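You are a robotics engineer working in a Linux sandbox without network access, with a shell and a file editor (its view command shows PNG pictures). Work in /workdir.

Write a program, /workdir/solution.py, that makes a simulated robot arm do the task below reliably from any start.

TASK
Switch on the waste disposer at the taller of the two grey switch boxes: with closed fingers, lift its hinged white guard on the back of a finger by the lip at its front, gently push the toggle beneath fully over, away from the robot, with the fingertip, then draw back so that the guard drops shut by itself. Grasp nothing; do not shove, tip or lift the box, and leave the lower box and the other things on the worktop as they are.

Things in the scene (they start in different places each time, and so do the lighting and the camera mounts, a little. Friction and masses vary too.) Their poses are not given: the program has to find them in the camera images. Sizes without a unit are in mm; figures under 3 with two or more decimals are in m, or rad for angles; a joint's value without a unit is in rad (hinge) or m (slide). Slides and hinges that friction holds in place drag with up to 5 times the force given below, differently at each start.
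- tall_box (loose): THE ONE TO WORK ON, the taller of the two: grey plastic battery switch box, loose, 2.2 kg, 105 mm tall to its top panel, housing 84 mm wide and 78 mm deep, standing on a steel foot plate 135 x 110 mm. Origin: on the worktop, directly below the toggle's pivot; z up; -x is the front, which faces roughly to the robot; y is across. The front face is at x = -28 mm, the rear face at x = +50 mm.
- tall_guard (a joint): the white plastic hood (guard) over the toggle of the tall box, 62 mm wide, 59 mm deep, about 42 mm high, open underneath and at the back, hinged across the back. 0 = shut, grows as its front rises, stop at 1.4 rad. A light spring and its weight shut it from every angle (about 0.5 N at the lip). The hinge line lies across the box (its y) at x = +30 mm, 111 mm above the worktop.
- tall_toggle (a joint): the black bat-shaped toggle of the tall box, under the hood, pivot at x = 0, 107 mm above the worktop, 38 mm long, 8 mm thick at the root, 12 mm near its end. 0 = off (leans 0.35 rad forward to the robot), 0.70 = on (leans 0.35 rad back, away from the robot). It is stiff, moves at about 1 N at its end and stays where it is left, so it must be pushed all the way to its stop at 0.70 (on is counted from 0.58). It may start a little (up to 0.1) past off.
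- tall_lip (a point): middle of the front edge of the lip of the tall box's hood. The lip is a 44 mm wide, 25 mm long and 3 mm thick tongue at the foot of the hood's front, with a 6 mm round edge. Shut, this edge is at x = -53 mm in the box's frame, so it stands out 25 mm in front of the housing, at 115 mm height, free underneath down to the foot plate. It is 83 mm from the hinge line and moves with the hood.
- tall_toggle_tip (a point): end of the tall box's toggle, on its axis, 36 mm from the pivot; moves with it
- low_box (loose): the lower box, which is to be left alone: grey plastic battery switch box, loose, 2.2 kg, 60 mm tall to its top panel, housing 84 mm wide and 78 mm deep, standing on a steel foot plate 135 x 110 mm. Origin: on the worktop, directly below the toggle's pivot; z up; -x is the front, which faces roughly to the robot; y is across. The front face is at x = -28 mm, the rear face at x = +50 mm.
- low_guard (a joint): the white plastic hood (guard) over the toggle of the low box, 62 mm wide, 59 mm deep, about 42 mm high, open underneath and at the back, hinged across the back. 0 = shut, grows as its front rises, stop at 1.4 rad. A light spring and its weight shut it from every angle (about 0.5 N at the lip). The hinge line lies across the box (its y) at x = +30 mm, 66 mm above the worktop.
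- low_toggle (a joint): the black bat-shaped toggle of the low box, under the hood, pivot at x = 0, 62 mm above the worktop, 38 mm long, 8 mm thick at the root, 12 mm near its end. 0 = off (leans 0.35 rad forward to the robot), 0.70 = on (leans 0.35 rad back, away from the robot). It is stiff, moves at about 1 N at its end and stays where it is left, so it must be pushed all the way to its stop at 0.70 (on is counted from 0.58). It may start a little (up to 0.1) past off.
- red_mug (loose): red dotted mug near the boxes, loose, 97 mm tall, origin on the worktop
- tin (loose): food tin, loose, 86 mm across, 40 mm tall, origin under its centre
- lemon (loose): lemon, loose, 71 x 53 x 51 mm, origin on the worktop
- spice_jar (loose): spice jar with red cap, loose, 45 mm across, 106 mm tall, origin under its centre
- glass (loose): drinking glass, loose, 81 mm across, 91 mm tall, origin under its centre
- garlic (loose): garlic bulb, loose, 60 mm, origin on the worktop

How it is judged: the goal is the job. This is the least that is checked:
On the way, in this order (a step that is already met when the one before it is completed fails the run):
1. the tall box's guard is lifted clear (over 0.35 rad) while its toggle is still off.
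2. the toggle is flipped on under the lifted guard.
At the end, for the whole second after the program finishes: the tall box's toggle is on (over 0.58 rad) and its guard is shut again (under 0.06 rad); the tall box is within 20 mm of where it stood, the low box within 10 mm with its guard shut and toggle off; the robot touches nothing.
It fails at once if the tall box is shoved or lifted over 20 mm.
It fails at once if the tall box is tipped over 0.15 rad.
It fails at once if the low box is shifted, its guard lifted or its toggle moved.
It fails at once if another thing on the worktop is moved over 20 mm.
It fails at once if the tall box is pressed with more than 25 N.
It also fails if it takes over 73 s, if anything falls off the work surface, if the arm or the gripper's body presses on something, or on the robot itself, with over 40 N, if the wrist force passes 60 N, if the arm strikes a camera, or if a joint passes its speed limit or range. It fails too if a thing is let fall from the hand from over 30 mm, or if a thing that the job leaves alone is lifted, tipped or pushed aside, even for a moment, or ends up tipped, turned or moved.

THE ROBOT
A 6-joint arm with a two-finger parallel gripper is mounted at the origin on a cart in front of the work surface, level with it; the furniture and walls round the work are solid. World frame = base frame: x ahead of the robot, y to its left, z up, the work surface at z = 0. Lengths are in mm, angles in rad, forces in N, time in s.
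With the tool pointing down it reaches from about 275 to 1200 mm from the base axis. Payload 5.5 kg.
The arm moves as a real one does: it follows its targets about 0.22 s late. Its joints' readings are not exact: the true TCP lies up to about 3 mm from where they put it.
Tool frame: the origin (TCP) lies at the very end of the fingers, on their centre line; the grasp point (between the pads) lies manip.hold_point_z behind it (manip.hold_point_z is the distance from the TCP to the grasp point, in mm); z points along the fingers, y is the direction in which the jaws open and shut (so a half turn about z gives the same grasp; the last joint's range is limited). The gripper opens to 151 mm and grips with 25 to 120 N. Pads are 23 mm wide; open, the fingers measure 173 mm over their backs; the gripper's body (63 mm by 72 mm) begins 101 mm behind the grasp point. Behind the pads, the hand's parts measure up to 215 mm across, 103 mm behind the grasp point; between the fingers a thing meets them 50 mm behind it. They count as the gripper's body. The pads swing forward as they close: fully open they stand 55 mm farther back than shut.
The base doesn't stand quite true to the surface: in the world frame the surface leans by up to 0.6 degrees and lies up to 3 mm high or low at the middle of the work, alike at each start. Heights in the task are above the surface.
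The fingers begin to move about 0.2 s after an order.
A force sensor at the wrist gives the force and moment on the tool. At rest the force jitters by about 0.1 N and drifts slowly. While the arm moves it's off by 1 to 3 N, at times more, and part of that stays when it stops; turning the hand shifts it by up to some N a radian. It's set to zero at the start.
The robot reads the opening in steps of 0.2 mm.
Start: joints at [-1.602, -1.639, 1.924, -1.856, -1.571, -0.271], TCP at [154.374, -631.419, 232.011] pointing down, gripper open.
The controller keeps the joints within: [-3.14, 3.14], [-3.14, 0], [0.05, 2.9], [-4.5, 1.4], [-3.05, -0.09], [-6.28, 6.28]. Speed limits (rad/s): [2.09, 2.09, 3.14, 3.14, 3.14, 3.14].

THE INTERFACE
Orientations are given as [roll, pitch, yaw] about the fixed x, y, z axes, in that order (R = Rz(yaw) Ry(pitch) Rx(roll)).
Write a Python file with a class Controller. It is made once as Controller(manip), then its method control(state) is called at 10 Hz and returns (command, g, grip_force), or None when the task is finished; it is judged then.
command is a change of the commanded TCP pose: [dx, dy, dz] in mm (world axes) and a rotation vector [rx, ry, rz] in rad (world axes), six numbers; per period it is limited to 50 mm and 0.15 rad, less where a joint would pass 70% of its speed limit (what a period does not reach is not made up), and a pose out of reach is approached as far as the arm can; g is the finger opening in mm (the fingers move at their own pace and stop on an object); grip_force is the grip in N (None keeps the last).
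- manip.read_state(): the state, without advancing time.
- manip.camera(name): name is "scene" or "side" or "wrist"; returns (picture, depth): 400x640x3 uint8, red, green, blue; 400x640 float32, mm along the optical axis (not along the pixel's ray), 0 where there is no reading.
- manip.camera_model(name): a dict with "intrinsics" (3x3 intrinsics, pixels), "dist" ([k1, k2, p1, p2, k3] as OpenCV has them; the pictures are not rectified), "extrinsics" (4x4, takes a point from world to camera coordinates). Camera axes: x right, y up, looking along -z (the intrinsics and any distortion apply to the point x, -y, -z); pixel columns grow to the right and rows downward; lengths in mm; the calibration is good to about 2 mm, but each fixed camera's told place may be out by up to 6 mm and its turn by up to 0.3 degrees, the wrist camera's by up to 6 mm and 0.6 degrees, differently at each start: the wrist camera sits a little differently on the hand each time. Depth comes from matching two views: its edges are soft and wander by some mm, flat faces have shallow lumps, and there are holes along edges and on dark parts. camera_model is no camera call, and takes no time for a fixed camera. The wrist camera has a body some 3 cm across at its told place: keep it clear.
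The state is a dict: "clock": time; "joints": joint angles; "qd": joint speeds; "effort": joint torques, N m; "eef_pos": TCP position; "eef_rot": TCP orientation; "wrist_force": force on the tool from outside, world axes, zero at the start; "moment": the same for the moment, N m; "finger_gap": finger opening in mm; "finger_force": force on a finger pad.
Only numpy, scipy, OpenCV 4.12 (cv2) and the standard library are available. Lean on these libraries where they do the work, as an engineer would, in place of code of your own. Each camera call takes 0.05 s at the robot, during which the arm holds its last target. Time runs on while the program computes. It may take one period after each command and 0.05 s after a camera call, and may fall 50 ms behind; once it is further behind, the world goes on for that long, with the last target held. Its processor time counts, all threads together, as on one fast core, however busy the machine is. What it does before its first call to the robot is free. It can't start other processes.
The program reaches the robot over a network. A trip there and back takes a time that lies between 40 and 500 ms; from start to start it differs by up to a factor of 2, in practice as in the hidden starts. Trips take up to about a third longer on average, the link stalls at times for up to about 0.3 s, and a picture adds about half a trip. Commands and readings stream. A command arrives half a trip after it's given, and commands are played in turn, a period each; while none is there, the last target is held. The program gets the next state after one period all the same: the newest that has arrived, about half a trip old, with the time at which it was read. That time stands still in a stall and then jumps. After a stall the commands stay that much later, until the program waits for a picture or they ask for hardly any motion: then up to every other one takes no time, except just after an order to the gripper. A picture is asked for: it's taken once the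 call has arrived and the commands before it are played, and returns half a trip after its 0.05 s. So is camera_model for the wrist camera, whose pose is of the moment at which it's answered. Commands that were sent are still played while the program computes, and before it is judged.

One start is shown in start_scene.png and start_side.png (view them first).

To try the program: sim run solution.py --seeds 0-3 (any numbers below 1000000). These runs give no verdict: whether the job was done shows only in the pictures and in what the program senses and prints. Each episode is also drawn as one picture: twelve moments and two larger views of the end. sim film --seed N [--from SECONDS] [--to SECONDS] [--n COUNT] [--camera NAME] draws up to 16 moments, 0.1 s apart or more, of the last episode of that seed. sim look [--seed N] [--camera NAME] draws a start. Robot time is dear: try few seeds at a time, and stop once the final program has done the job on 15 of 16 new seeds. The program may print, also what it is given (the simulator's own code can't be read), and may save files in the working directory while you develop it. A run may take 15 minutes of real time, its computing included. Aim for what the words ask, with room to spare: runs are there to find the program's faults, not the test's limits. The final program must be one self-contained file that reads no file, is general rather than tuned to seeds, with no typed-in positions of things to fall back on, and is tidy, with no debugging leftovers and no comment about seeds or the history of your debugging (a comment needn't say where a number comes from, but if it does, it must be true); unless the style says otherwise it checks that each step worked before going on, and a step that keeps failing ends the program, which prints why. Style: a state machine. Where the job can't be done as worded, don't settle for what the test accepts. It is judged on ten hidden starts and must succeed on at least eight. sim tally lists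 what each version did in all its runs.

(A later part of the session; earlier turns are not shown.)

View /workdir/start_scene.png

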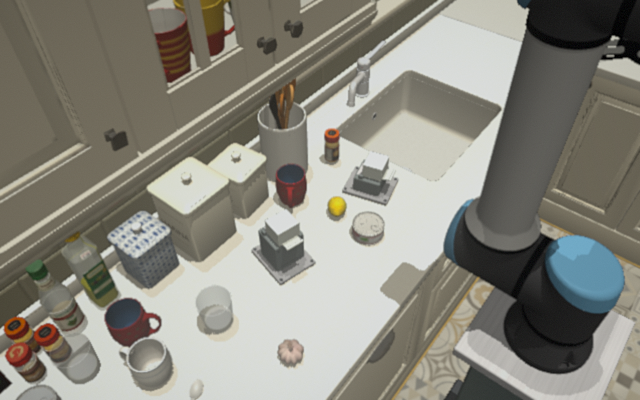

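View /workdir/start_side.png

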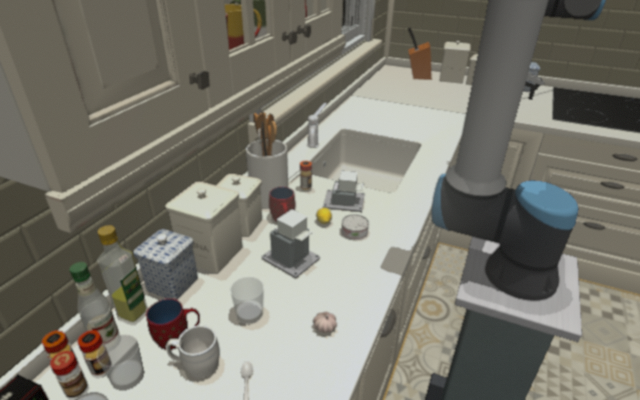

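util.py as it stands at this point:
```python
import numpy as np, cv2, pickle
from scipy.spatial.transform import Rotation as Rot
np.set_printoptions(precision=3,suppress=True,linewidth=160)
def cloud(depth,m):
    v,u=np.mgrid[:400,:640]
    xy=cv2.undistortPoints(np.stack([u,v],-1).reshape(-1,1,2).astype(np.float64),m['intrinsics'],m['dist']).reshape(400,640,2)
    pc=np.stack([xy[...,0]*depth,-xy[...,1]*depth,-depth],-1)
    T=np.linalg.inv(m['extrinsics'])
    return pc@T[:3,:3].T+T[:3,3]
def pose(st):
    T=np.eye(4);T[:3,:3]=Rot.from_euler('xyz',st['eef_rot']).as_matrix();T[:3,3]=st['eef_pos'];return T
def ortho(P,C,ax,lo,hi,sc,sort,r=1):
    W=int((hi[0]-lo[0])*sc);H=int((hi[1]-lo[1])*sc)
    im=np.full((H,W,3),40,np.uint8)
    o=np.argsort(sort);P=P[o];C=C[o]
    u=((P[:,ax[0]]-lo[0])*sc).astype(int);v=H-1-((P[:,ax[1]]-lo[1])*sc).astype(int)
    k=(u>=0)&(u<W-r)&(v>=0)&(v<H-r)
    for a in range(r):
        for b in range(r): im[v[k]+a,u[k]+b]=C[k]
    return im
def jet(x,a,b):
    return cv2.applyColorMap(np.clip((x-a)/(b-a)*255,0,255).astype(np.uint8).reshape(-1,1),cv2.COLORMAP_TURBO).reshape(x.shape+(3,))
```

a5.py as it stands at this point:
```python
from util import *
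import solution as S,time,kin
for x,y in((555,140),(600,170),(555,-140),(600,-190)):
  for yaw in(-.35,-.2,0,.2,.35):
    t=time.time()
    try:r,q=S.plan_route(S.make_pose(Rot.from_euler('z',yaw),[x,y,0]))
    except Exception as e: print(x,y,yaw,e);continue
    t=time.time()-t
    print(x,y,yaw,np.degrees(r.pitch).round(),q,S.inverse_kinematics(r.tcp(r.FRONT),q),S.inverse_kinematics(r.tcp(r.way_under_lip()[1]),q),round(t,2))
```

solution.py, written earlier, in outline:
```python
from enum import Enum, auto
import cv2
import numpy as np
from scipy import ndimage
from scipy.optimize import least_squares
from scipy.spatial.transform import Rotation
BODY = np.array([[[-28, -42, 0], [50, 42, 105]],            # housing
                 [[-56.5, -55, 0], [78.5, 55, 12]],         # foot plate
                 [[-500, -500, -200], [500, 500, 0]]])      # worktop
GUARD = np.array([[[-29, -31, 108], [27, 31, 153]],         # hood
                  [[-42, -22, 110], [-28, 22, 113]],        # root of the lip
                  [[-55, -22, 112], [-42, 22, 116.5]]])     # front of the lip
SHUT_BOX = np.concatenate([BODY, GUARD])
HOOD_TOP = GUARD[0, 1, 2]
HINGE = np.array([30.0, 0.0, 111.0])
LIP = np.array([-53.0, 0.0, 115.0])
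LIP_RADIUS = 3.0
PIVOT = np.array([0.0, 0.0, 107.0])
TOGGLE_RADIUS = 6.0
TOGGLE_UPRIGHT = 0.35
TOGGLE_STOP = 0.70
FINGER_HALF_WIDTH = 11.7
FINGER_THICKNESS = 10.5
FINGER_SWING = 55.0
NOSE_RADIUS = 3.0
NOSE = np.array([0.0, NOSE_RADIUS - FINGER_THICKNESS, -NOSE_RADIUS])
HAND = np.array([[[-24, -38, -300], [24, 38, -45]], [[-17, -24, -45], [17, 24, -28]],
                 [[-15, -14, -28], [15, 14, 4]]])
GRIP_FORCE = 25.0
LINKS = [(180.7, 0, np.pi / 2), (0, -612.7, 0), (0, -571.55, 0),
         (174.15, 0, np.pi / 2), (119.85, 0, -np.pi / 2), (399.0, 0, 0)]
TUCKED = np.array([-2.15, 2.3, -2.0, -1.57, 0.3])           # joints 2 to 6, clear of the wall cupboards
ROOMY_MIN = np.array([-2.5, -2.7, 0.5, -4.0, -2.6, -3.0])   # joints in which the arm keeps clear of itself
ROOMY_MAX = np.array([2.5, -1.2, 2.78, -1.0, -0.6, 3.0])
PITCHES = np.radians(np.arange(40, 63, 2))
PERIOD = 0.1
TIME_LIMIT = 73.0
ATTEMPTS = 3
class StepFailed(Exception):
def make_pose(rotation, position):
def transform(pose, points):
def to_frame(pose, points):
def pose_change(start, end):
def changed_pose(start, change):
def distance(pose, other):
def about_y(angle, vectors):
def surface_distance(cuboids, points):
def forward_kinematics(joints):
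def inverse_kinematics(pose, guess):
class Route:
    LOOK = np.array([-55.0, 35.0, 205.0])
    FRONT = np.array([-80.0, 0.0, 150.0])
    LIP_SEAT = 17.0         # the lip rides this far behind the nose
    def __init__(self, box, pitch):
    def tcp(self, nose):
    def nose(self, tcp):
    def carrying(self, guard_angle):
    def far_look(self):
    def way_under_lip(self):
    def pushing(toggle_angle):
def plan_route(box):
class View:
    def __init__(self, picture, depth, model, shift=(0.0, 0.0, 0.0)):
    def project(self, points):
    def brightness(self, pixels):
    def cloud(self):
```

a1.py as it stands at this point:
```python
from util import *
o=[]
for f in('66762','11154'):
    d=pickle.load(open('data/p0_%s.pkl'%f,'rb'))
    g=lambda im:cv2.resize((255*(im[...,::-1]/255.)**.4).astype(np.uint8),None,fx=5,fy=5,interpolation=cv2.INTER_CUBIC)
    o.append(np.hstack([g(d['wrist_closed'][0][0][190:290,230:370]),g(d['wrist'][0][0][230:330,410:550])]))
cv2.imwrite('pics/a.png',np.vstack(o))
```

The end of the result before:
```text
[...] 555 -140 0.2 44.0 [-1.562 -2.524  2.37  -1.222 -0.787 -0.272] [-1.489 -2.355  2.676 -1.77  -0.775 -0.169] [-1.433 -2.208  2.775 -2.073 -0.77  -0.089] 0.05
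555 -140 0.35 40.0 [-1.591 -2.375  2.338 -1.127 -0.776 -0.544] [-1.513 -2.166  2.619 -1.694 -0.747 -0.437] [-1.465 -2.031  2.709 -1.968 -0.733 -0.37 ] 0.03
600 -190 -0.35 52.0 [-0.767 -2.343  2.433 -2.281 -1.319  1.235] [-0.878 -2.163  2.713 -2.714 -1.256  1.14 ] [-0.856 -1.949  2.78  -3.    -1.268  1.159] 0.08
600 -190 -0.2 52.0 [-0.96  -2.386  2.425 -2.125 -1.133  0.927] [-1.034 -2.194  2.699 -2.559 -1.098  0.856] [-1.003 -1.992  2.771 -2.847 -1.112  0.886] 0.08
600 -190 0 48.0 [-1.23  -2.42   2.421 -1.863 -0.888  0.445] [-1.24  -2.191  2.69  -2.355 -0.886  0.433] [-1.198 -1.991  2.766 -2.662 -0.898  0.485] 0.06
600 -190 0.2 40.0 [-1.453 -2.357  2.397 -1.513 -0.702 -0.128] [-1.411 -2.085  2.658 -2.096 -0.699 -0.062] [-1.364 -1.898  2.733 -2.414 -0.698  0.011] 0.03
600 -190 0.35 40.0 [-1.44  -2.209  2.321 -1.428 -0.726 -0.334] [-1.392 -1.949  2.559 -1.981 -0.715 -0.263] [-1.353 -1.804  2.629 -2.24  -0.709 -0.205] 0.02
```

```bash
cd /workdir; cat >> solution.py <<'E'


# ---------------------------------------------------------------- motion

class Arm:
    """Keeps the commanded pose. Its motions are generators of one command per period."""

    def __init__(self, state):
        self.update(state)
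        self.target = self.tcp

    def update(self, state):
        self.state = state
        self.tcp = make_pose(Rotation.from_euler("xyz", state["eef_rot"]), state["eef_pos"])
        self.force = np.array(state["wrist_force"], float)

    def step_to(self, pose):
        change = pose_change(self.target, pose)
        self.target = pose
        return change

    def hold(self, seconds):
        for _ in range(round(seconds / PERIOD)):
            yield np.zeros(6)

    def wait_for(self, condition, what):
        for command in self.hold(4.0):
            if condition():
                return
            yield command
        raise StepFailed(f"timed out waiting for {what}")

    def settle(self):
        yield from self.wait_for(
            lambda: distance(self.tcp, self.target) < 0.5 and np.abs(self.state["qd"]).max() < 0.01,
            "the arm to reach its target")

    def move_joints(self, *waypoints):
        start = np.array(self.state["joints"])
        for end in waypoints:
            steps = int(5 + 21 * np.abs(end - start).max())
            for share in np.linspace(0, 1, steps + 1)[1:]:
                yield self.step_to(forward_kinematics(start + (end - start) * share ** 2 * (3 - 2 * share)))
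            start = end
        yield from self.settle()

    def follow(self, poses, speed, force_limit=7.0):
        """Move through the poses, easing in and out, and give up if something resists."""
        changes = np.array([np.zeros(6)] + [pose_change(self.target, pose) for pose in poses])
        lengths = np.r_[0, np.cumsum(np.linalg.norm(np.diff(changes[:, :3], axis=0), axis=1))]
        start, free_force = self.target, self.force
        for share in np.linspace(0, 1, int(lengths[-1] / speed / PERIOD) + 4)[1:]:
            if np.linalg.norm(self.force - free_force) > force_limit:
                raise StepFailed("the hand met unexpected resistance")
            length = lengths[-1] * share ** 2 * (3 - 2 * share)
            yield self.step_to(changed_pose(start, np.array([np.interp(length, lengths, c) for c in changes.T])))
        yield from self.settle()
E
cat > probe2_body.py <<'E'
import pickle
np.set_printoptions(precision=2,suppress=True,linewidth=160)
class Controller:
    def __init__(s,m): s.m=m;s.arm=Arm(m.read_state());s.g=s.run();s.d={};s.log=False
    def control(s,st):
        s.arm.update(st)
        if s.log: s.d.setdefault('log',[]).append(np.r_[st['clock'],s.r.nose(s.arm.target),s.r.nose(s.arm.tcp),s.arm.force@s.r.box[:3,:3],s.log])
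        try: c=next(s.g,None)
        except StepFailed as e: print(e);c=None
        if c is None: pickle.dump(s.d,open('data/p2_%d.pkl'%(s.r.box[1,3]<0),'wb'))
        return None if c is None else (c,0,25)
    def wrist(s,name):
        rgb,dep=s.m.camera('wrist');m=s.m.camera_model('wrist');sh=s.arm.tcp[:3,:3]@s.off;s.d[name]=(rgb,dep*s.k,m,sh,s.arm.tcp);return View(rgb,dep*np.float32(s.k),m,sh)
    def cl(s,v): c=v.cloud();return c[surface_distance(HAND,to_frame(s.arm.tcp,c))>0]
    def run(s):
        a=s.arm;s.off=np.zeros(3);s.k=1.
        box=find_tall_box(View(*s.m.camera('scene'),s.m.camera_model('scene')).cloud())
        o=s.wrist('open');gap=a.state['finger_gap'];yield from a.wait_for(lambda:a.state['finger_gap']<.5,'');yield from a.hold(.2)
        s.off=calibrate_wrist_camera(o,gap,s.wrist('shut'),a.tcp)
        global PITCHES
        if box[1,3]>0: PITCHES=np.radians([58])
        r,q=plan_route(box);s.r=r
        yield from a.move_joints(np.r_[a.state['joints'][0],TUCKED],q)
        v1=s.wrist('far');b1,_=fit_box(s.cl(v1),box,2500,1.)
        yield from a.follow([r.tcp(r.LOOK)],100)
        v2=s.wrist('near');b2,_=fit_box(s.cl(v2),b1,2500,1.)
        base=v1.pose[:3,3]-v2.pose[:3,3];app=base+transform(b2,PIVOT*.7)-transform(b1,PIVOT*.7);s.k=np.linalg.norm(base)/np.linalg.norm(app);print('k',s.k,base,app,s.off)
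        box,sh=fit_box(s.cl(s.wrist('near2')),b2,2500,1.);print(pose_change(np.eye(4),box),sh)
        r=s.r=Route(box,r.pitch);s.d['box']=box;s.d['pitch']=r.pitch
        go=lambda ns,v:a.follow([r.tcp(n) for n in ns],v)
        arc=lambda x,y:[r.carrying(t) for t in np.linspace(x,y,12)]
        s.log=1;yield from go(r.way_under_lip(),60);s.wrist('under')
        s.log=2;yield from go(arc(0,1.1),30);print('guard',measure_guard(s.cl(s.wrist('up')),box))
        s.log=3;yield from go(arc(1.1,.5)+[r.pushing(0)-[6,0,0]],40);print('guard',measure_guard(s.cl(s.wrist('pre')),box))
        s.log=4;f0=a.force
        path=list(np.linspace(r.pushing(0)-[6,0,0],r.pushing(0),15))+[r.pushing(t) for t in np.arange(0,.9,.008)]
        for n in path:
            if np.linalg.norm(a.force-f0)>7: break
            yield a.step_to(r.tcp(n))
        s.log=5
        yield a.step_to(r.tcp(r.nose(a.tcp)-[3,0,0]));yield from a.hold(1);print('guard',measure_guard(s.cl(s.wrist('pushed')),box))
        s.log=6;yield from go([r.pushing(.2)]+arc(.75,1.1),25);print('guard',measure_guard(s.cl(s.wrist('up2')),box))
        s.log=7;yield from go(arc(1.1,.3)+[r.carrying(.3)-[40,0,0]],35)
        s.log=8;yield from go([r.FRONT,r.LOOK],80)
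        c=s.cl(s.wrist('end'));b,_=fit_box(c,box,2500,1.);print(pose_change(box,b),measure_guard(c,b))
E
cat solution.py probe2_body.py > probe2.py; sim run probe2.py --seeds 0-1
cat > a6.py <<'E'
from util import *
rows=[]
for f in(0,1):
    d=pickle.load(open('data/p2_%d.pkl'%f,'rb'));L=np.array(d['log'])
    print(L[(L[:,-1]>=2)&(L[:,-1]<=5)][::3][:,[0,1,3,4,6,7,8,9,10]].round(2))
    I=[(255*(cv2.resize(d[k][0][80:300,180:480,::-1],None,fx=2,fy=2,interpolation=cv2.INTER_CUBIC)/255.)**.6).astype(np.uint8) if k in d else np.zeros((440,600,3),np.uint8) for k in('near2','under','up','pre','pushed','up2')]
    rows+=[np.hstack(I[:3]),np.hstack(I[3:])]
cv2.imwrite('pics/a.png',np.vstack(rows))
E
python3 a6.py
```

View /workdir/pics/a.png

```text
seed 0: ran (23.09 s, 1.26 s of it while the program computed)
  peaks (forces smoothed over 0.04 s; joint_speed as a share of its limit): {'wrist_N': 8.74, 'joint_speed': 0.31}
  printed:
    k 1.002667227953736 [-32.38   9.14 125.57] [-33.04   8.47 125.09] [ 4.47 -0.95 -1.52]
    [596.7  155.22   3.35   0.01  -0.01  -0.3 ] 0.9867046533713201
    the hand met unexpected resistance
seed 1: ran (45.04 s, 2.13 s of it while the program computed)
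  peaks (forces smoothed over 0.04 s; joint_speed as a share of its limit): {'wrist_N': 8.03, 'joint_speed': 0.22}
  printed:
    k 1.005448389239951 [-33.54 -10.84 125.13] [-33.3  -14.27 124.12] [ 3.74  4.58 -2.66]
    [ 572.5  -191.45    4.75    0.01   -0.01    0.27] 0.9925133689839573
    guard 1.2299999999999993
    guard 0.49999999999999967
    guard 0.5399999999999997
    guard 1.2299999999999993
    [-0.32  1.55  0.09  0.   -0.   -0.  ] 0.00999999999999994
seed 0 drawn, picture: /workdir/pics/film_6_0.png
seed 1 drawn, picture: /workdir/pics/film_6_1.png
2 run
[[ 19.82 -49.08  87.63 -49.07  87.41   0.26   0.01   0.12   2.  ]
 [ 20.13 -49.08  90.88 -49.07  87.46   0.34  -0.     0.14   2.  ]
 [ 20.43 -49.08  97.41 -49.09  88.99   0.36  -0.02   0.11   2.  ]
 [ 20.73 -48.11 106.47 -49.08  93.74   0.01   0.09  -0.2    2.  ]
 [ 21.02 -45.6  117.16 -48.72 100.93  -0.49   0.33  -0.31   2.  ]
 [ 21.32 -41.34 128.53 -47.4  110.4   -3.04   0.94   0.18   2.  ]]
[[ 19.07 -43.83  89.71 -43.84  89.48  -0.33  -0.01   0.16   2.  ]
 [ 19.38 -43.83  92.95 -43.84  89.49  -0.41  -0.1    0.08   2.  ]
 [ 19.67 -43.83  99.48 -43.84  90.43  -0.61   0.05   0.04   2.  ]
 [ 19.98 -42.86 108.54 -43.84  94.5   -0.49   0.05  -0.04   2.  ]
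 [ 20.27 -40.36 119.23 -43.57 101.55  -0.46   0.39  -0.53   2.  ]
 [ 20.57 -36.09 130.6  -42.42 110.48  -2.17   0.17  -0.24   2.  ]
 [ 20.88 -29.86 141.57 -39.54 121.48  -2.05  -0.16  -0.42   2.  ]
 [ 21.17 -22.28 151.36 -34.99 132.42  -1.17   0.24  -0.51   2.  ]
 [ 21.47 -13.98 159.24 -28.55 143.18  -1.11   0.06  -0.03   2.  ]
 [ 21.77  -6.08 165.05 -20.85 152.6   -1.27   0.24   0.31   2.  ]
 [ 22.08   0.34 168.84 -12.45 160.27  -0.2    0.36  -0.45   2.  ]
 [ 22.37   4.28 170.85  -5.07 165.56  -0.82   0.23  -0.56   2.  ]
 [ 22.67   5.08 171.26   0.92 169.04  -0.66  -0.16  -0.42   2.  ]
 [ 22.98   5.08 171.26   4.3  170.81  -0.55   0.11  -0.38   2.  ]
 [ 24.27   4.6  171.03   5.04 171.17  -0.74   0.2   -0.5    3.  ]
 [ 24.57  -1.71 167.79   5.02 171.18  -0.7    0.18  -0.46   3.  ]
 [ 24.86 -12.23 160.73   3.19 170.35  -0.78   0.01   0.76   3.  ]
 [ 25.17 -23.07 150.51  -4.32 166.15  -0.82  -0.02   0.92   3.  ]
 [ 25.47 -31.32 139.46 -14.88 158.3   -1.3   -0.22   0.55   3.  ]
 [ 25.76 -25.84 132.65 -24.8  148.12  -0.62  -0.44  -0.65   3.  ]
 [ 26.07 -24.4  131.16 -28.87 137.91  -0.63  -0.24   0.1    3.  ]
 [ 26.36 -24.4  131.16 -25.59 132.47  -0.86   0.07  -0.26   3.  ]
 [ 26.66 -24.4  131.16 -24.53 131.24  -0.97  -0.03   0.02   3.  ]
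 [ 27.93 -23.54 131.16 -24.42 131.12  -1.05   0.03   0.05   4.  ]
 [ 28.22 -22.26 131.16 -24.29 131.13  -0.99  -0.04   0.07   4.  ]
 [ 28.52 -20.97 131.16 -23.29 131.11  -0.96  -0.18   0.2    4.  ]
 [ 28.83 -19.68 131.16 -21.96 131.12  -0.97   0.08  -0.1    4.  ]
 [ 29.13 -18.4  131.16 -20.69 131.13  -0.93   0.12  -0.07   4.  ]
 [ 29.42 -18.04 131.53 -19.47 131.16  -3.12   0.37   1.31   4.  ]
 [ 29.73 -17.49 132.09 -18.55 131.3   -5.67   0.81   3.01   4.  ]
 [ 30.02 -16.92 132.63 -18.03 131.77  -6.8    0.86   3.78   4.  ]
 [ 30.32 -20.83 131.98 -17.49 132.31  -6.39   0.92   3.57   5.  ]
 [ 30.63 -20.83 131.98 -18.02 132.54  -1.19  -0.11   0.44   5.  ]
 [ 30.92 -20.83 131.98 -20.51 131.97  -0.    -0.11  -0.53   5.  ]
 [ 31.22 -20.83 131.98 -20.83 131.93  -0.02  -0.05  -0.46   5.  ]]
```

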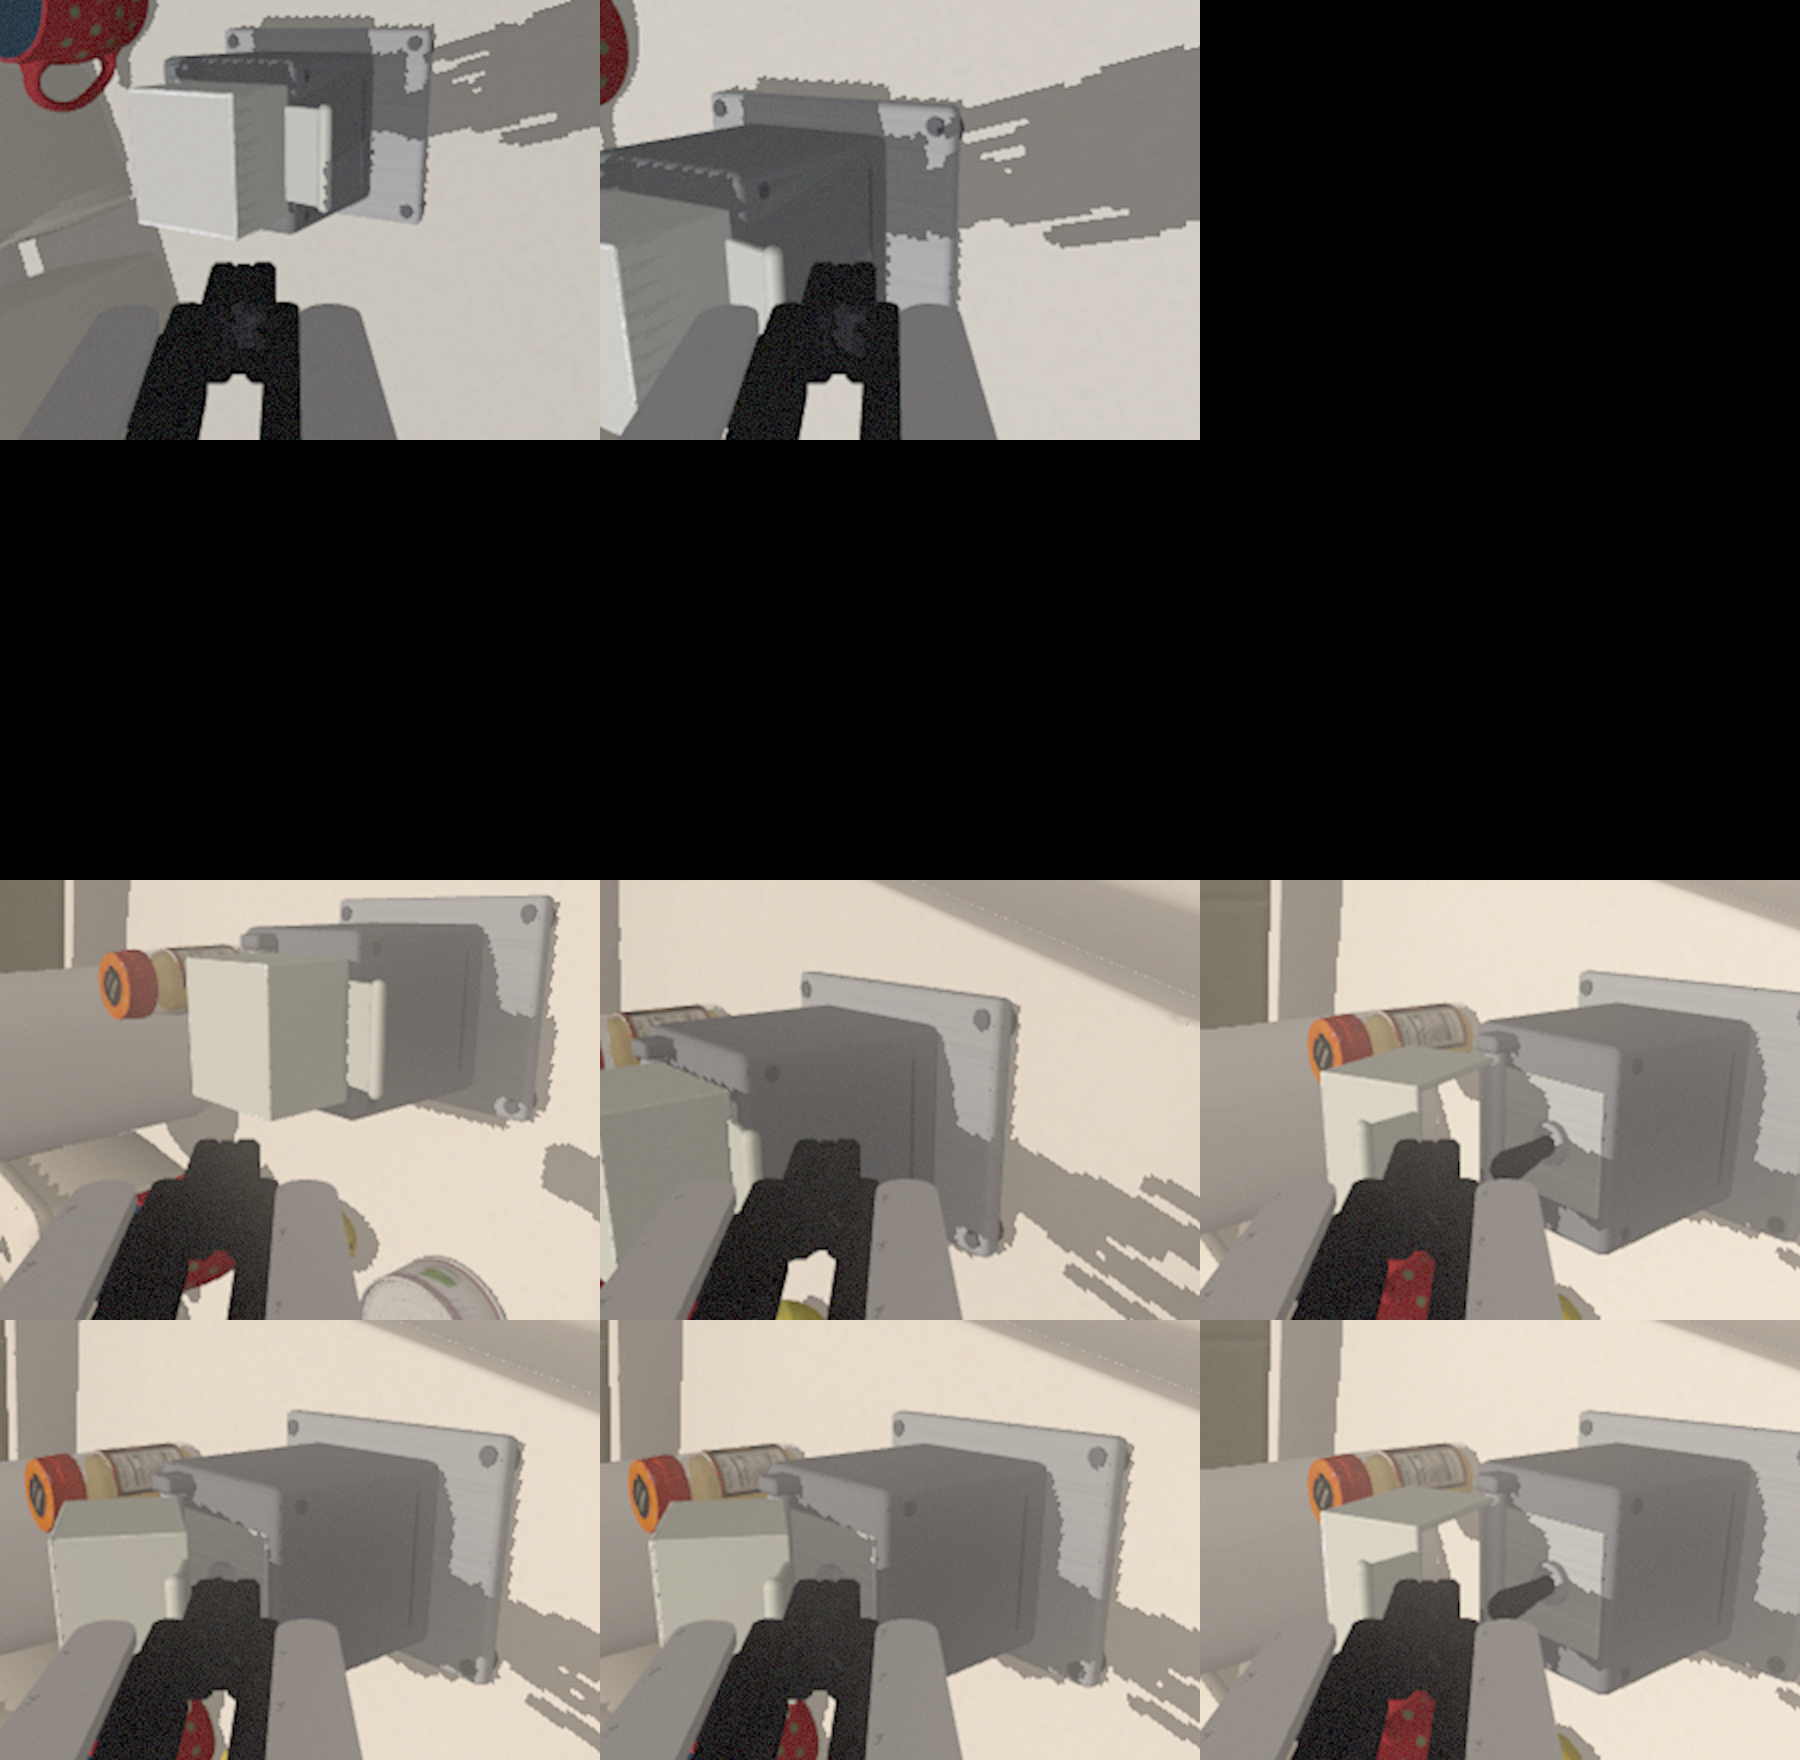

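```bash
cd /workdir; cat > qs.py <<'E'
import numpy as np
np.set_printoptions(precision=2,suppress=True,linewidth=170)
def R(a): return np.array([[np.cos(a),np.sin(a)],[-np.sin(a),np.cos(a)]])
up=np.array([[-62,29],[-37,16.5],[-30,10.5],[-2.6,10.5],[0,7.7]]);poly=np.vstack([up,up[::-1]*[1,-1]])-[-3,7.5]
H=np.array([30,111.]);PV=np.array([0,107.])
def dist(P,C):
    a=P;d=np.roll(P,-1,0)-P;t=np.clip(((C[:,None]-a)*d).sum(2)/(d*d).sum(1),0,1);q=a+t[...,None]*d;e=C[:,None]-q;n=np.linalg.norm(e,axis=2);i=n.argmin(1);k=np.arange(len(C))
    sg=np.sign(e[k,i,1]*d[i,0]-e[k,i,0]*d[i,1]);return n[k,i]*sg,q[k,i]
G=np.vstack([[[-53,115]],np.linspace([-52,115],[-28,110],16)])-H;GR=np.r_[3,[1.5]*16]
l=np.linspace(5,32,19);T=np.c_[0*l,l]@R(-.35).T;TR=np.interp(l,[5,32],[4,6])
def solve(P,piv,C,r,a0,a1):
    for i in range(18):
        m=(a0+a1)/2
        if (dist(P,piv+C@R(m).T)[0]-r).min()<0:a0=m
        else:a1=m
    c=piv+C@R(a1).T;d,q=dist(P,c);i=(d-r).argmin();n=c[i]-q[i];return a1,q[i],n/np.linalg.norm(n),(d-r).min()
def amp(q,n,piv,da,dv,mu,L):
    t=R(np.pi/2)@(q-piv);rel=dv-t*da;u=R(np.pi/2)@n;f=n+mu*u*np.sign(rel@u);w=f@t/np.linalg.norm(f)/L
    return 99 if w<.01 else 1/w
def run(path,phi,e,t0,mu=1.):
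    ta=t0;ga=None;A=B=0
    for k,N in enumerate(path):
        P=poly@R(phi).T+N+e;dv=N-path[k-1]
        g,q,n,_=solve(P,H,G,GR,np.arctan2((N+e-H)[1],-(N+e-H)[0]),1.6)
        if ga is not None and g>ga:A=max(A,amp(q,n,H,g-ga,dv,mu,83))
        ga=g;t,q,n,d=solve(P,PV,T,TR,ta,ta+.2)
        if t>ta+1e-4 and k:B=max(B,amp(q,n,PV,t-ta,dv,mu,36))
        ta=t
        if ta>=.7:break
    return A,B,ta,ga,(R(-phi)@(q-N-e))[1]+7.5
def mk(phi,h0,h1,tm):
    def p(t):
        h=np.interp(t,[0,tm],[h0,h1]);return PV+R(t-.35)@[0,32]+R(phi)@[-9,7.5-h]
    d=R(-.45)@[1,0]
    return np.array([p(0)-d*s for s in np.arange(9,0,-1)]+[p(t) for t in np.arange(0,.92,.03)])
if __name__=='__main__':
  for cfg in((7.5,0,.5),(7.5,2,.45),(9,1,.5),(5,-1,.5)):
    for ph in(32,38,44):
        phi=np.radians(ph);pa=mk(phi,*cfg);o=np.array([run(pa,phi,np.array(e),0) for e in[(0,0),(3,0),(2,2),(0,3),(-2,2),(-3,0),(-2,-2),(0,-3),(2,-2)]])
        print(cfg,ph,'guard',o[:,0].round(1),'toggle',o[:,1].round(1),o[:,2].min().round(2),o[:,3].max().round(2),o[:,4].min().round(1),o[:,4].max().round(1),pa[0])
E
python3 qs.py
cat > a5.py <<'E'
from util import *
import solution as S,kin
S.ROOMY_MAX[2]=2.84;S.ROOMY_MAX[4]=-.5;S.ROOMY_MIN[3]=-4.3
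for x,y in((550,130),(575,160),(600,170)):
  for dy in(-.6,-.3,-.1,.1,.3,.6):
    b=S.make_pose(Rot.from_euler('z',dy+np.arctan2(y,x)),[x,y,0]);o=[]
    for f in(lambda r:r.way_under_lip()[1],lambda r:np.array([-28,0,135.])):
        for ph in range(30,64,2):
            r=S.Route(b,np.radians(ph));q=S.inverse_kinematics(r.tcp(f(r)),np.r_[-.2,S.TUCKED])
            if q is not None:o+=[ph,q];break
    print(x,y,dy,*o)
d=pickle.load(open('data/p2_1.pkl','rb'));L=np.array(d['log']);print(L[L[:,-1]==2][8:20,4:10])
d=pickle.load(open('data/p2_0.pkl','rb'));L=np.array(d['log']);print(L[L[:,-1]==2][6:20,4:10])
E
python3 a5.py
```

```text
(7.5, 0, 0.5) 32 guard [ 6.  10.5  5.1 22.4 19.9  5.5  8.6 11.4  6.6] toggle [ 4.1 20.5  3.9  5.1  6.1  5.9  4.5  3.5  3.6] 0.71 1.09 -2.8 2.9 [-26.71 137.91]
(7.5, 0, 0.5) 38 guard [3.  3.5 9.7 6.1 4.7 7.  3.6 3.3 2.9] toggle [ 6.4  4.5  6.  10.1 99.  12.1  6.9  4.8  4.3] 0.7 1.12 -2.9 3.0 [-26.17 138.69]
(7.5, 0, 0.5) 44 guard [ 2.4 99.   3.3  8.4  6.9  2.9  2.5 99.  99. ] toggle [15.3  7.5 15.  99.  99.  99.  15.7  7.7  6.5] 0.7 1.15 -3.0 3.2 [-25.55 139.4 ]
(7.5, 2, 0.45) 32 guard [ 6.  10.5  5.1 22.4 20.6  5.5  8.6 11.4  6.6] toggle [ 5.2 20.5  4.7  6.8 99.   8.5  5.7  4.2  3.7] 0.71 1.05 -0.8 4.9 [-26.71 137.91]
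(7.5, 2, 0.45) 38 guard [3.  3.5 9.7 6.1 4.7 7.1 3.6 3.3 2.9] toggle [ 9.6  5.7  8.7 22.5 99.  99.  10.7  6.2  5.3] 0.7 1.08 -0.9 5.0 [-26.17 138.69]
(7.5, 2, 0.45) 44 guard [ 2.4 99.   3.3  8.4  7.1  2.9  2.5 99.  99. ] toggle [78.5 11.9 69.3 99.  99.  99.  90.5 12.3  9.5] 0.7 1.11 -1.0 5.2 [-25.55 139.4 ]
(9, 1, 0.5) 32 guard [ 7.5  2.9  4.5 11.  10.   8.9 11.2  4.7 11.9] toggle [4.1 5.2 3.9 5.1 6.1 5.9 4.5 3.5 3.2] 0.71 1.07 -1.8 3.9 [-27.5  136.64]
(9, 1, 0.5) 38 guard [3.8 5.1 3.3 6.2 4.7 9.9 4.6 2.5 2.5] toggle [ 6.4  8.4  6.  10.1 14.7 12.1  6.9  4.8  4.3] 0.7 1.1 -1.9 4.0 [-27.09 137.5 ]
(9, 1, 0.5) 44 guard [ 2.5 99.   5.2  3.8  3.   3.9 99.  99.  99. ] toggle [15.3 20.5 15.  99.  99.  99.  15.7  7.7  6.5] 0.7 1.13 -2.0 4.2 [-26.59 138.32]
(5, -1, 0.5) 32 guard [ 8.   9.2  9.5 23.  11.9  7.4  9.   6.3  4.7] toggle [ 4.1  3.2  3.9  5.1 99.  99.   4.5 16.3 18.1] 0.71 1.11 -3.8 1.9 [-25.38 140.03]
(5, -1, 0.5) 38 guard [ 5.8  2.5  6.5 14.3  7.3  6.   6.2  4.9  2.3] toggle [ 6.4  4.5  6.  13.9 99.  99.   6.9 20.3 23. ] 0.7 1.14 -3.9 2.0 [-24.63 140.66]
(5, -1, 0.5) 44 guard [ 3.8  2.5  4.1  5.8  7.7  4.6  2.5 99.  99. ] toggle [15.3  7.5 15.  99.  99.  99.  15.7  7.7  6.5] 0.7 1.17 -4.0 2.2 [-23.81 141.2 ]
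550 130 -0.6 30 [ 0.46  -1.255  2.817 -3.996 -2.263  2.07 ] 30 [ 0.371 -1.443  2.783 -3.818 -2.193  1.998]
550 130 -0.3 52 [-0.101 -2.058  2.834 -3.01  -1.551  1.545] 44 [-0.1   -2.001  2.824 -3.196 -1.547  1.548]
550 130 -0.1 54 [-0.384 -2.244  2.838 -2.729 -1.277  1.141] 46 [-0.383 -2.194  2.833 -2.908 -1.222  1.184]
550 130 0.1 54 [-0.621 -2.333  2.818 -2.454 -1.071  0.72 ] 44 [-0.662 -2.334  2.84  -2.59  -0.924  0.752]
550 130 0.3 46 [-0.938 -2.408  2.83  -2.09  -0.808  0.14 ] 38 [-0.92  -2.384  2.83  -2.167 -0.672  0.191]
550 130 0.6 30 [-1.131 -1.971  2.737 -1.751 -0.643 -0.691] 30 [-1.011 -2.042  2.7   -1.793 -0.584 -0.509]
575 160 -0.6 30 [ 0.476 -1.247  2.768 -3.968 -2.245  2.05 ] 30 [ 0.396 -1.411  2.733 -3.807 -2.182  1.988]
575 160 -0.3 48 [-0.019 -1.877  2.835 -3.262 -1.577  1.578] 38 [-0.017 -1.763  2.84  -3.555 -1.58   1.578]
575 160 -0.1 52 [-0.283 -2.069  2.826 -2.94  -1.297  1.204] 44 [-0.281 -2.014  2.817 -3.124 -1.251  1.245]
575 160 0.1 50 [-0.546 -2.175  2.84  -2.707 -1.035  0.785] 42 [-0.54  -2.116  2.838 -2.89  -0.943  0.859]
575 160 0.3 44 [-0.8   -2.2    2.84  -2.412 -0.788  0.282] 38 [-0.746 -2.141  2.823 -2.563 -0.703  0.398]
575 160 0.6 30 [-0.985 -1.877  2.727 -1.968 -0.59  -0.531] 30 [-0.872 -1.936  2.692 -2.037 -0.549 -0.336]
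600 170 -0.6 30 [ 0.464 -1.237  2.726 -3.944 -2.232  2.036] 30 [ 0.391 -1.384  2.689 -3.794 -2.174  1.98 ]
600 170 -0.3 44 [ 0.018 -1.709  2.832 -3.496 -1.601  1.6  ] 34 [ 0.019 -1.577  2.828 -3.798 -1.606  1.595]
600 170 -0.1 48 [-0.254 -1.917  2.839 -3.178 -1.288  1.242] 40 [-0.25  -1.846  2.826 -3.377 -1.249  1.287]
600 170 0.1 48 [-0.489 -2.019  2.833 -2.914 -1.036  0.854] 40 [-0.481 -1.948  2.827 -3.113 -0.953  0.932]
600 170 0.3 42 [-0.731 -2.026  2.84  -2.666 -0.771  0.383] 36 [-0.681 -1.963  2.82  -2.83  -0.693  0.505]
600 170 0.6 30 [-0.9   -1.792  2.715 -2.155 -0.559 -0.394] 30 [-0.794 -1.843  2.679 -2.237 -0.532 -0.196]
[[-43.844   0.003  92.789  -0.123  -0.039  -0.211]
 [-43.844  -0.003  94.497  -0.486   0.051  -0.039]
 [-43.836  -0.001  96.545  -0.639   0.146  -0.051]
 [-43.744   0.021  98.707  -0.243   0.229   0.021]
 [-43.57    0.018 101.55   -0.458   0.394  -0.532]
 [-43.347   0.022 104.18   -1.544   0.182  -0.315]
 [-42.921   0.019 107.529  -2.02    0.205  -0.43 ]
 [-42.424   0.009 110.484  -2.167   0.174  -0.236]
 [-41.701  -0.    113.893  -2.011   0.313  -0.096]
 [-40.692  -0.024 117.788  -1.642   0.401  -0.223]
 [-39.536  -0.026 121.48   -2.049  -0.155  -0.422]
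 [-38.182  -0.037 125.233  -1.265   0.217  -0.116]]
[[-49.087  -0.009  88.988   0.36   -0.018   0.106]
 [-49.085  -0.015  90.088   0.366  -0.211   0.083]
 [-49.083  -0.006  91.652   0.437  -0.004  -0.217]
 [-49.081  -0.01   93.739   0.007   0.09   -0.197]
 [-49.03   -0.02   96.006   0.15   -0.114   0.351]
 [-48.89   -0.003  98.291  -0.087  -0.166  -0.704]
 [-48.725  -0.012 100.931  -0.495   0.327  -0.312]
 [-48.409   0.017 104.128  -1.074   0.842  -0.195]
 [-47.949   0.038 107.31   -1.561   0.889  -0.026]
 [-47.4     0.062 110.404  -3.038   0.944   0.179]
 [-46.536   0.074 114.181  -4.697   1.374   0.626]
 [-45.639   0.094 117.478  -6.71    1.429   1.264]]
```

```bash
cd /workdir; cat > a7.py <<'E'
from util import *
import solution as S
from scipy.optimize import minimize
for f in(0,1):
    d=pickle.load(open('data/p2_%d.pkl'%f,'rb'));box=d['box']
    V={k:S.View(v[0],v[1].astype('f'),v[2],v[3]) for k,v in d.items() if isinstance(v,tuple)}
    for k in V:
        if k in('open','shut'):continue
        c=V[k].cloud();L=S.to_frame(box,c);m=(abs(L[:,0]+28)<5)&(abs(L[:,1])<35)&(abs(L[:,2]-60)<35);t=(abs(L[:,2])<6)&(abs(L[:,0]+80)<15)&(abs(L[:,1])<60)
        F=S.to_frame(d[k][4],c);ap=(abs(F[:,1])<1.5)&(abs(F[:,0])<8)&(abs(F[:,2]+37)<8);top=(abs(F[:,1])<7)&(abs(F[:,0]-11)<6)&(abs(F[:,2]+20)<10);lk=(abs(abs(F[:,1])-26)<4)&(abs(F[:,0]-20)<6)&(abs(F[:,2]+90)<15)
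        print(f,k,'front',np.median(L[m,0]).round(2),'table',np.median(L[t,2]).round(2),'apex',np.median(F[ap,2]).round(1),ap.sum(),'top',np.median(F[top,0]).round(1),np.median(F[lk,0]).round(1))
rows=[]
for plane in(0,1,2):
  o=[]
  for k in('near2','under','pre','up','up2'):
    a,b=np.mgrid[0:120:1/3,0:120:1/3]
    P=[np.stack([-28+0*a,60-b,120-a],-1),np.stack([55-a,60-b,12+0*a],-1),np.stack([60-a,60-b,105+0*a],-1)][plane].reshape(-1,3)
    px=V[k].project(S.transform(box,P)).reshape(360,360,2).astype('f');im=cv2.remap(d[k][0][...,::-1],px,None,cv2.INTER_CUBIC);im=(255*(im/255.)**.6).astype(np.uint8)
    cv2.rectangle(im,*[((54,45),(306,324)),((15,-5),(345,334)),((54,30),(306,264))][plane],(0,0,255));im[180,::4]=im[::4,180]=(0,0,255);o.append(im)
  rows.append(np.hstack(o))
cv2.imwrite('pics/a.png',np.vstack(rows))
E
python3 a7.py
```

View /workdir/pics/a.png

```text
0 far front -28.4 table 1.21 apex -39.4 120 top 12.2 21.5
0 near front -28.78 table 0.62 apex -39.2 106 top 12.5 21.6
0 near2 front -28.48 table -0.36 apex -38.9 94 top 11.9 21.4
0 under front -28.87 table -0.24 apex -39.2 94 top 12.1 21.4
1 far front -28.49 table 2.32 apex -40.0 99 top 12.0 21.7
1 near front -29.19 table 1.23 apex -40.1 115 top 12.5 21.8
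1 near2 front -28.18 table -0.43 apex -39.2 108 top 11.8 21.4
1 under front -28.88 table -0.4 apex -38.9 91 top 12.2 21.4
1 up front -28.31 table -1.14 apex -39.1 81 top 12.0 21.3
1 pre front -28.47 table -0.67 apex -39.0 106 top 11.9 21.4
1 pushed front -28.49 table -0.78 apex -39.2 105 top 12.2 21.4
1 up2 front -28.3 table -1.12 apex -39.2 111 top 11.9 21.4
1 end front -28.08 table -0.46 apex -39.5 107 top 11.8 21.2
```

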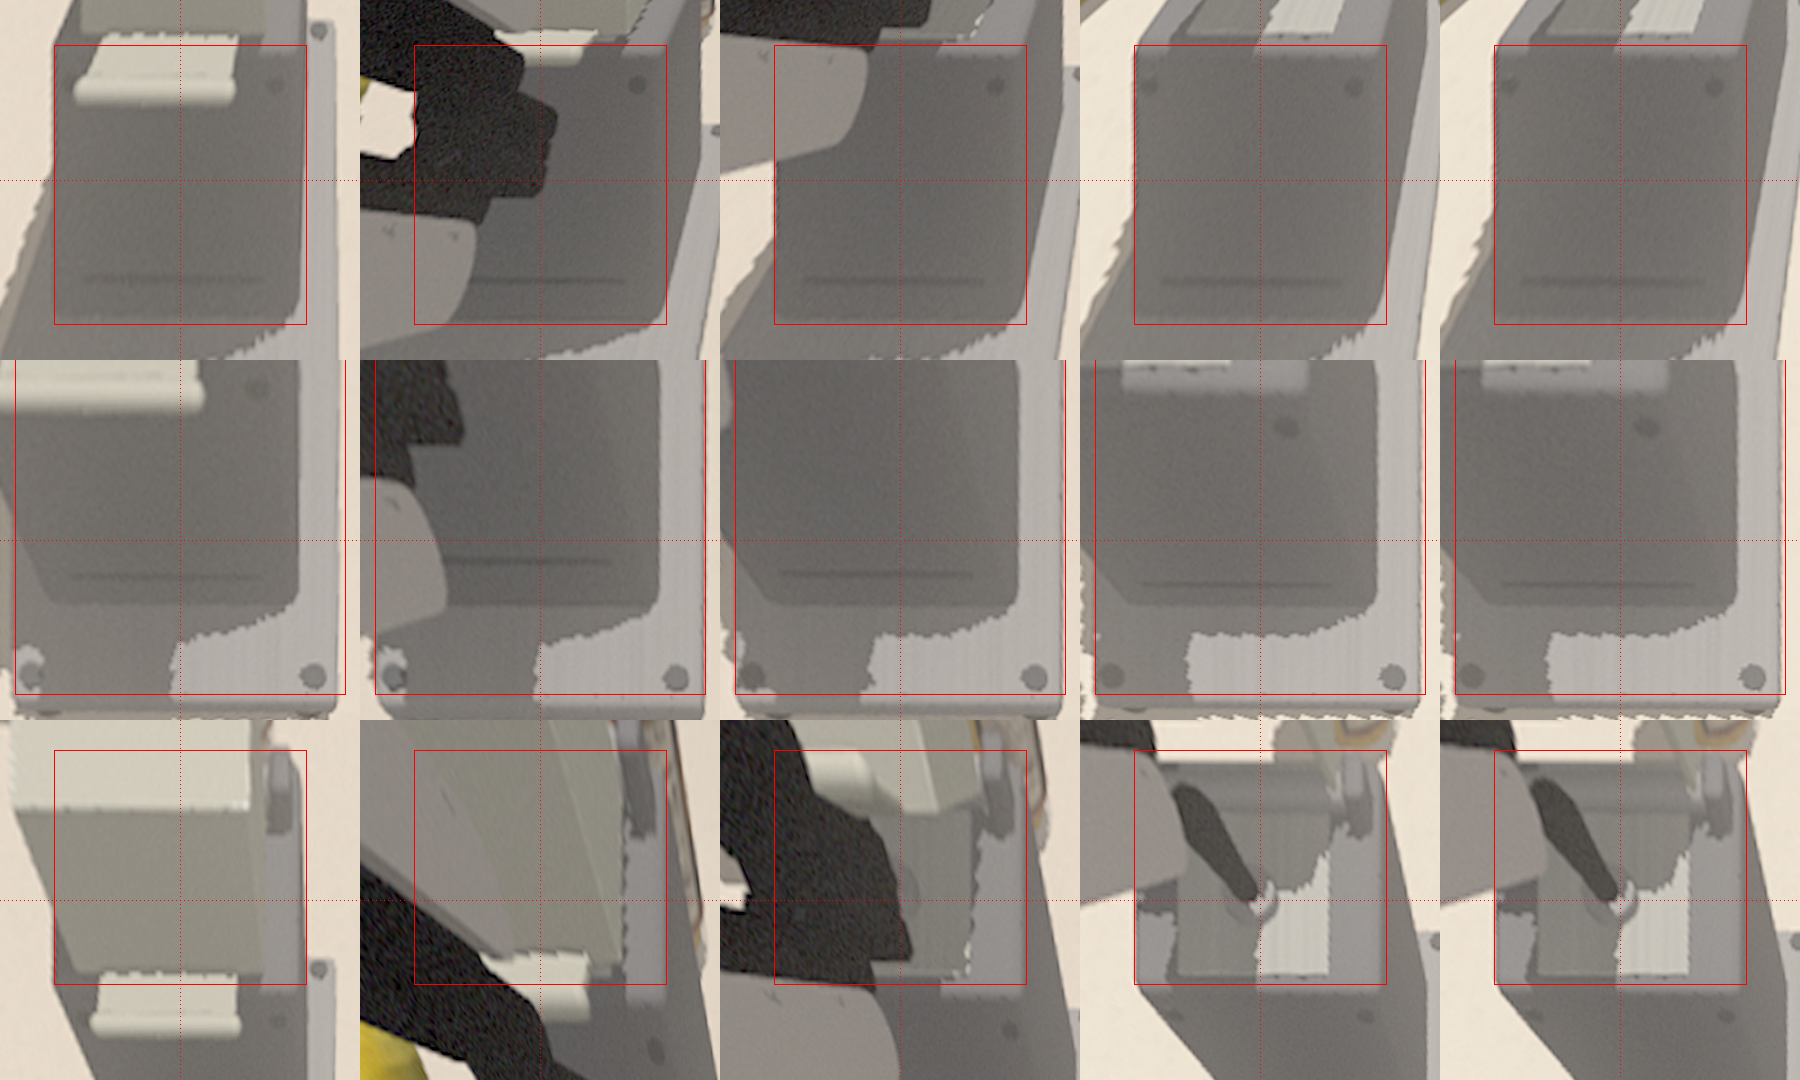

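```bash
cd /workdir; cat > qs2.py <<'E'
import qs
from qs import *
qs.G=np.vstack([[[-53,115]],np.linspace([-52,115],[-28,110],80)])-H;qs.GR=np.r_[3,[1.5]*80]
def mk(l0,l1,l2):
    p=lambda t:PV+R(t-.35)@[-9,np.interp(t,[0,.35,.7],[l0,l1,l2])]
    return np.array([p(t) for t in np.arange(-.2,1.05,.025)])
for cfg in((33,35,34),(34,36,34),(35,36,34),(36,37,35),(37,38,35)):
    for ph in(38,42,46):
        phi=np.radians(ph);pa=mk(*cfg);o=np.array([run(pa,phi,R(phi)@e,0) for e in[(0,0),(2,0),(0,1.5),(-2,0),(0,-1.5),(-4,0)]])
        print(cfg,ph,'guard',o[:,0].round(1),'toggle',o[:,1].round(1),o[:,2].min().round(2),o[:,3].max().round(2),o[:,4].min().round(1),pa[0])
E
python3 qs2.py
```

```text
(33, 35, 34) 38 guard [99.  99.  99.  99.  99.   2.5] toggle [ 2.9  1.4  1.2  9.6  2.1 99. ] 0.7 0.94 6.0 [-24.92 130.43]
(33, 35, 34) 42 guard [99. 99. 99. 99. 99. 99.] toggle [ 2.7  1.4  1.2  8.8  2.1 99. ] 0.7 0.97 6.3 [-24.92 130.43]
(33, 35, 34) 46 guard [99. 99. 99. 99. 99. 99.] toggle [ 2.6  1.4  1.2  8.1  2.2 99. ] 0.7 1.01 6.6 [-24.92 130.43]
(34, 36, 34) 38 guard [99.  99.  99.   2.5 99.   3.2] toggle [ 4.8  2.4 54.9 99.   2.8 99. ] 0.7 0.94 6.0 [-25.44 131.28]
(34, 36, 34) 42 guard [99.  99.  99.  99.  99.   2.5] toggle [ 4.3  2.3 15.7 99.   2.7 99. ] 0.7 0.97 6.3 [-25.44 131.28]
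(34, 36, 34) 46 guard [99. 99. 99. 99. 99. 99.] toggle [ 4.   2.1  9.5 99.   2.7 99. ] 0.7 1.01 6.6 [-25.44 131.28]
(35, 36, 34) 38 guard [99.  99.  99.   2.5 99.   3.1] toggle [ 4.8  2.4 54.9 99.   2.8 99. ] 0.7 0.94 6.0 [-25.97 132.13]
(35, 36, 34) 42 guard [99.  99.  99.  99.  99.   3.2] toggle [ 4.3  2.3 15.7 99.   2.7 99. ] 0.7 0.97 6.3 [-25.97 132.13]
(35, 36, 34) 46 guard [99.  99.  99.  99.  99.   6.6] toggle [ 4.   2.1  9.5 99.   2.7 99. ] 0.7 1.01 6.6 [-25.97 132.13]
(36, 37, 35) 38 guard [ 2.5 99.   2.5  3.1  2.5  3.3] toggle [34.9  3.6 99.  99.   4.7 99. ] 0.71 0.96 5.0 [-26.49 132.99]
(36, 37, 35) 42 guard [99.  99.  99.   2.5 99.   3.3] toggle [17.3  3.2 99.  99.   4.5 99. ] 0.7 0.98 5.3 [-26.49 132.99]
(36, 37, 35) 46 guard [99.  99.  99.  99.  99.   2.5] toggle [11.9  2.9 99.  99.   4.4 99. ] 0.71 1.02 5.4 [-26.49 132.99]
(37, 38, 35) 38 guard [ 3.3 99.   2.7  3.2  2.8  3.2] toggle [99.   7.9 99.  99.  20.8 99. ] 0.71 0.96 5.0 [-27.01 133.84]
(37, 38, 35) 42 guard [99.  99.   2.5  3.1 99.   3.2] toggle [99.   5.9 99.  99.  16.6 99. ] 0.7 0.98 5.3 [-27.01 133.84]
(37, 38, 35) 46 guard [99.  99.  99.  99.  99.   2.9] toggle [99.   4.8 99.  99.  14.5 99. ] 0.71 1.02 5.4 [-27.01 133.84]
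```

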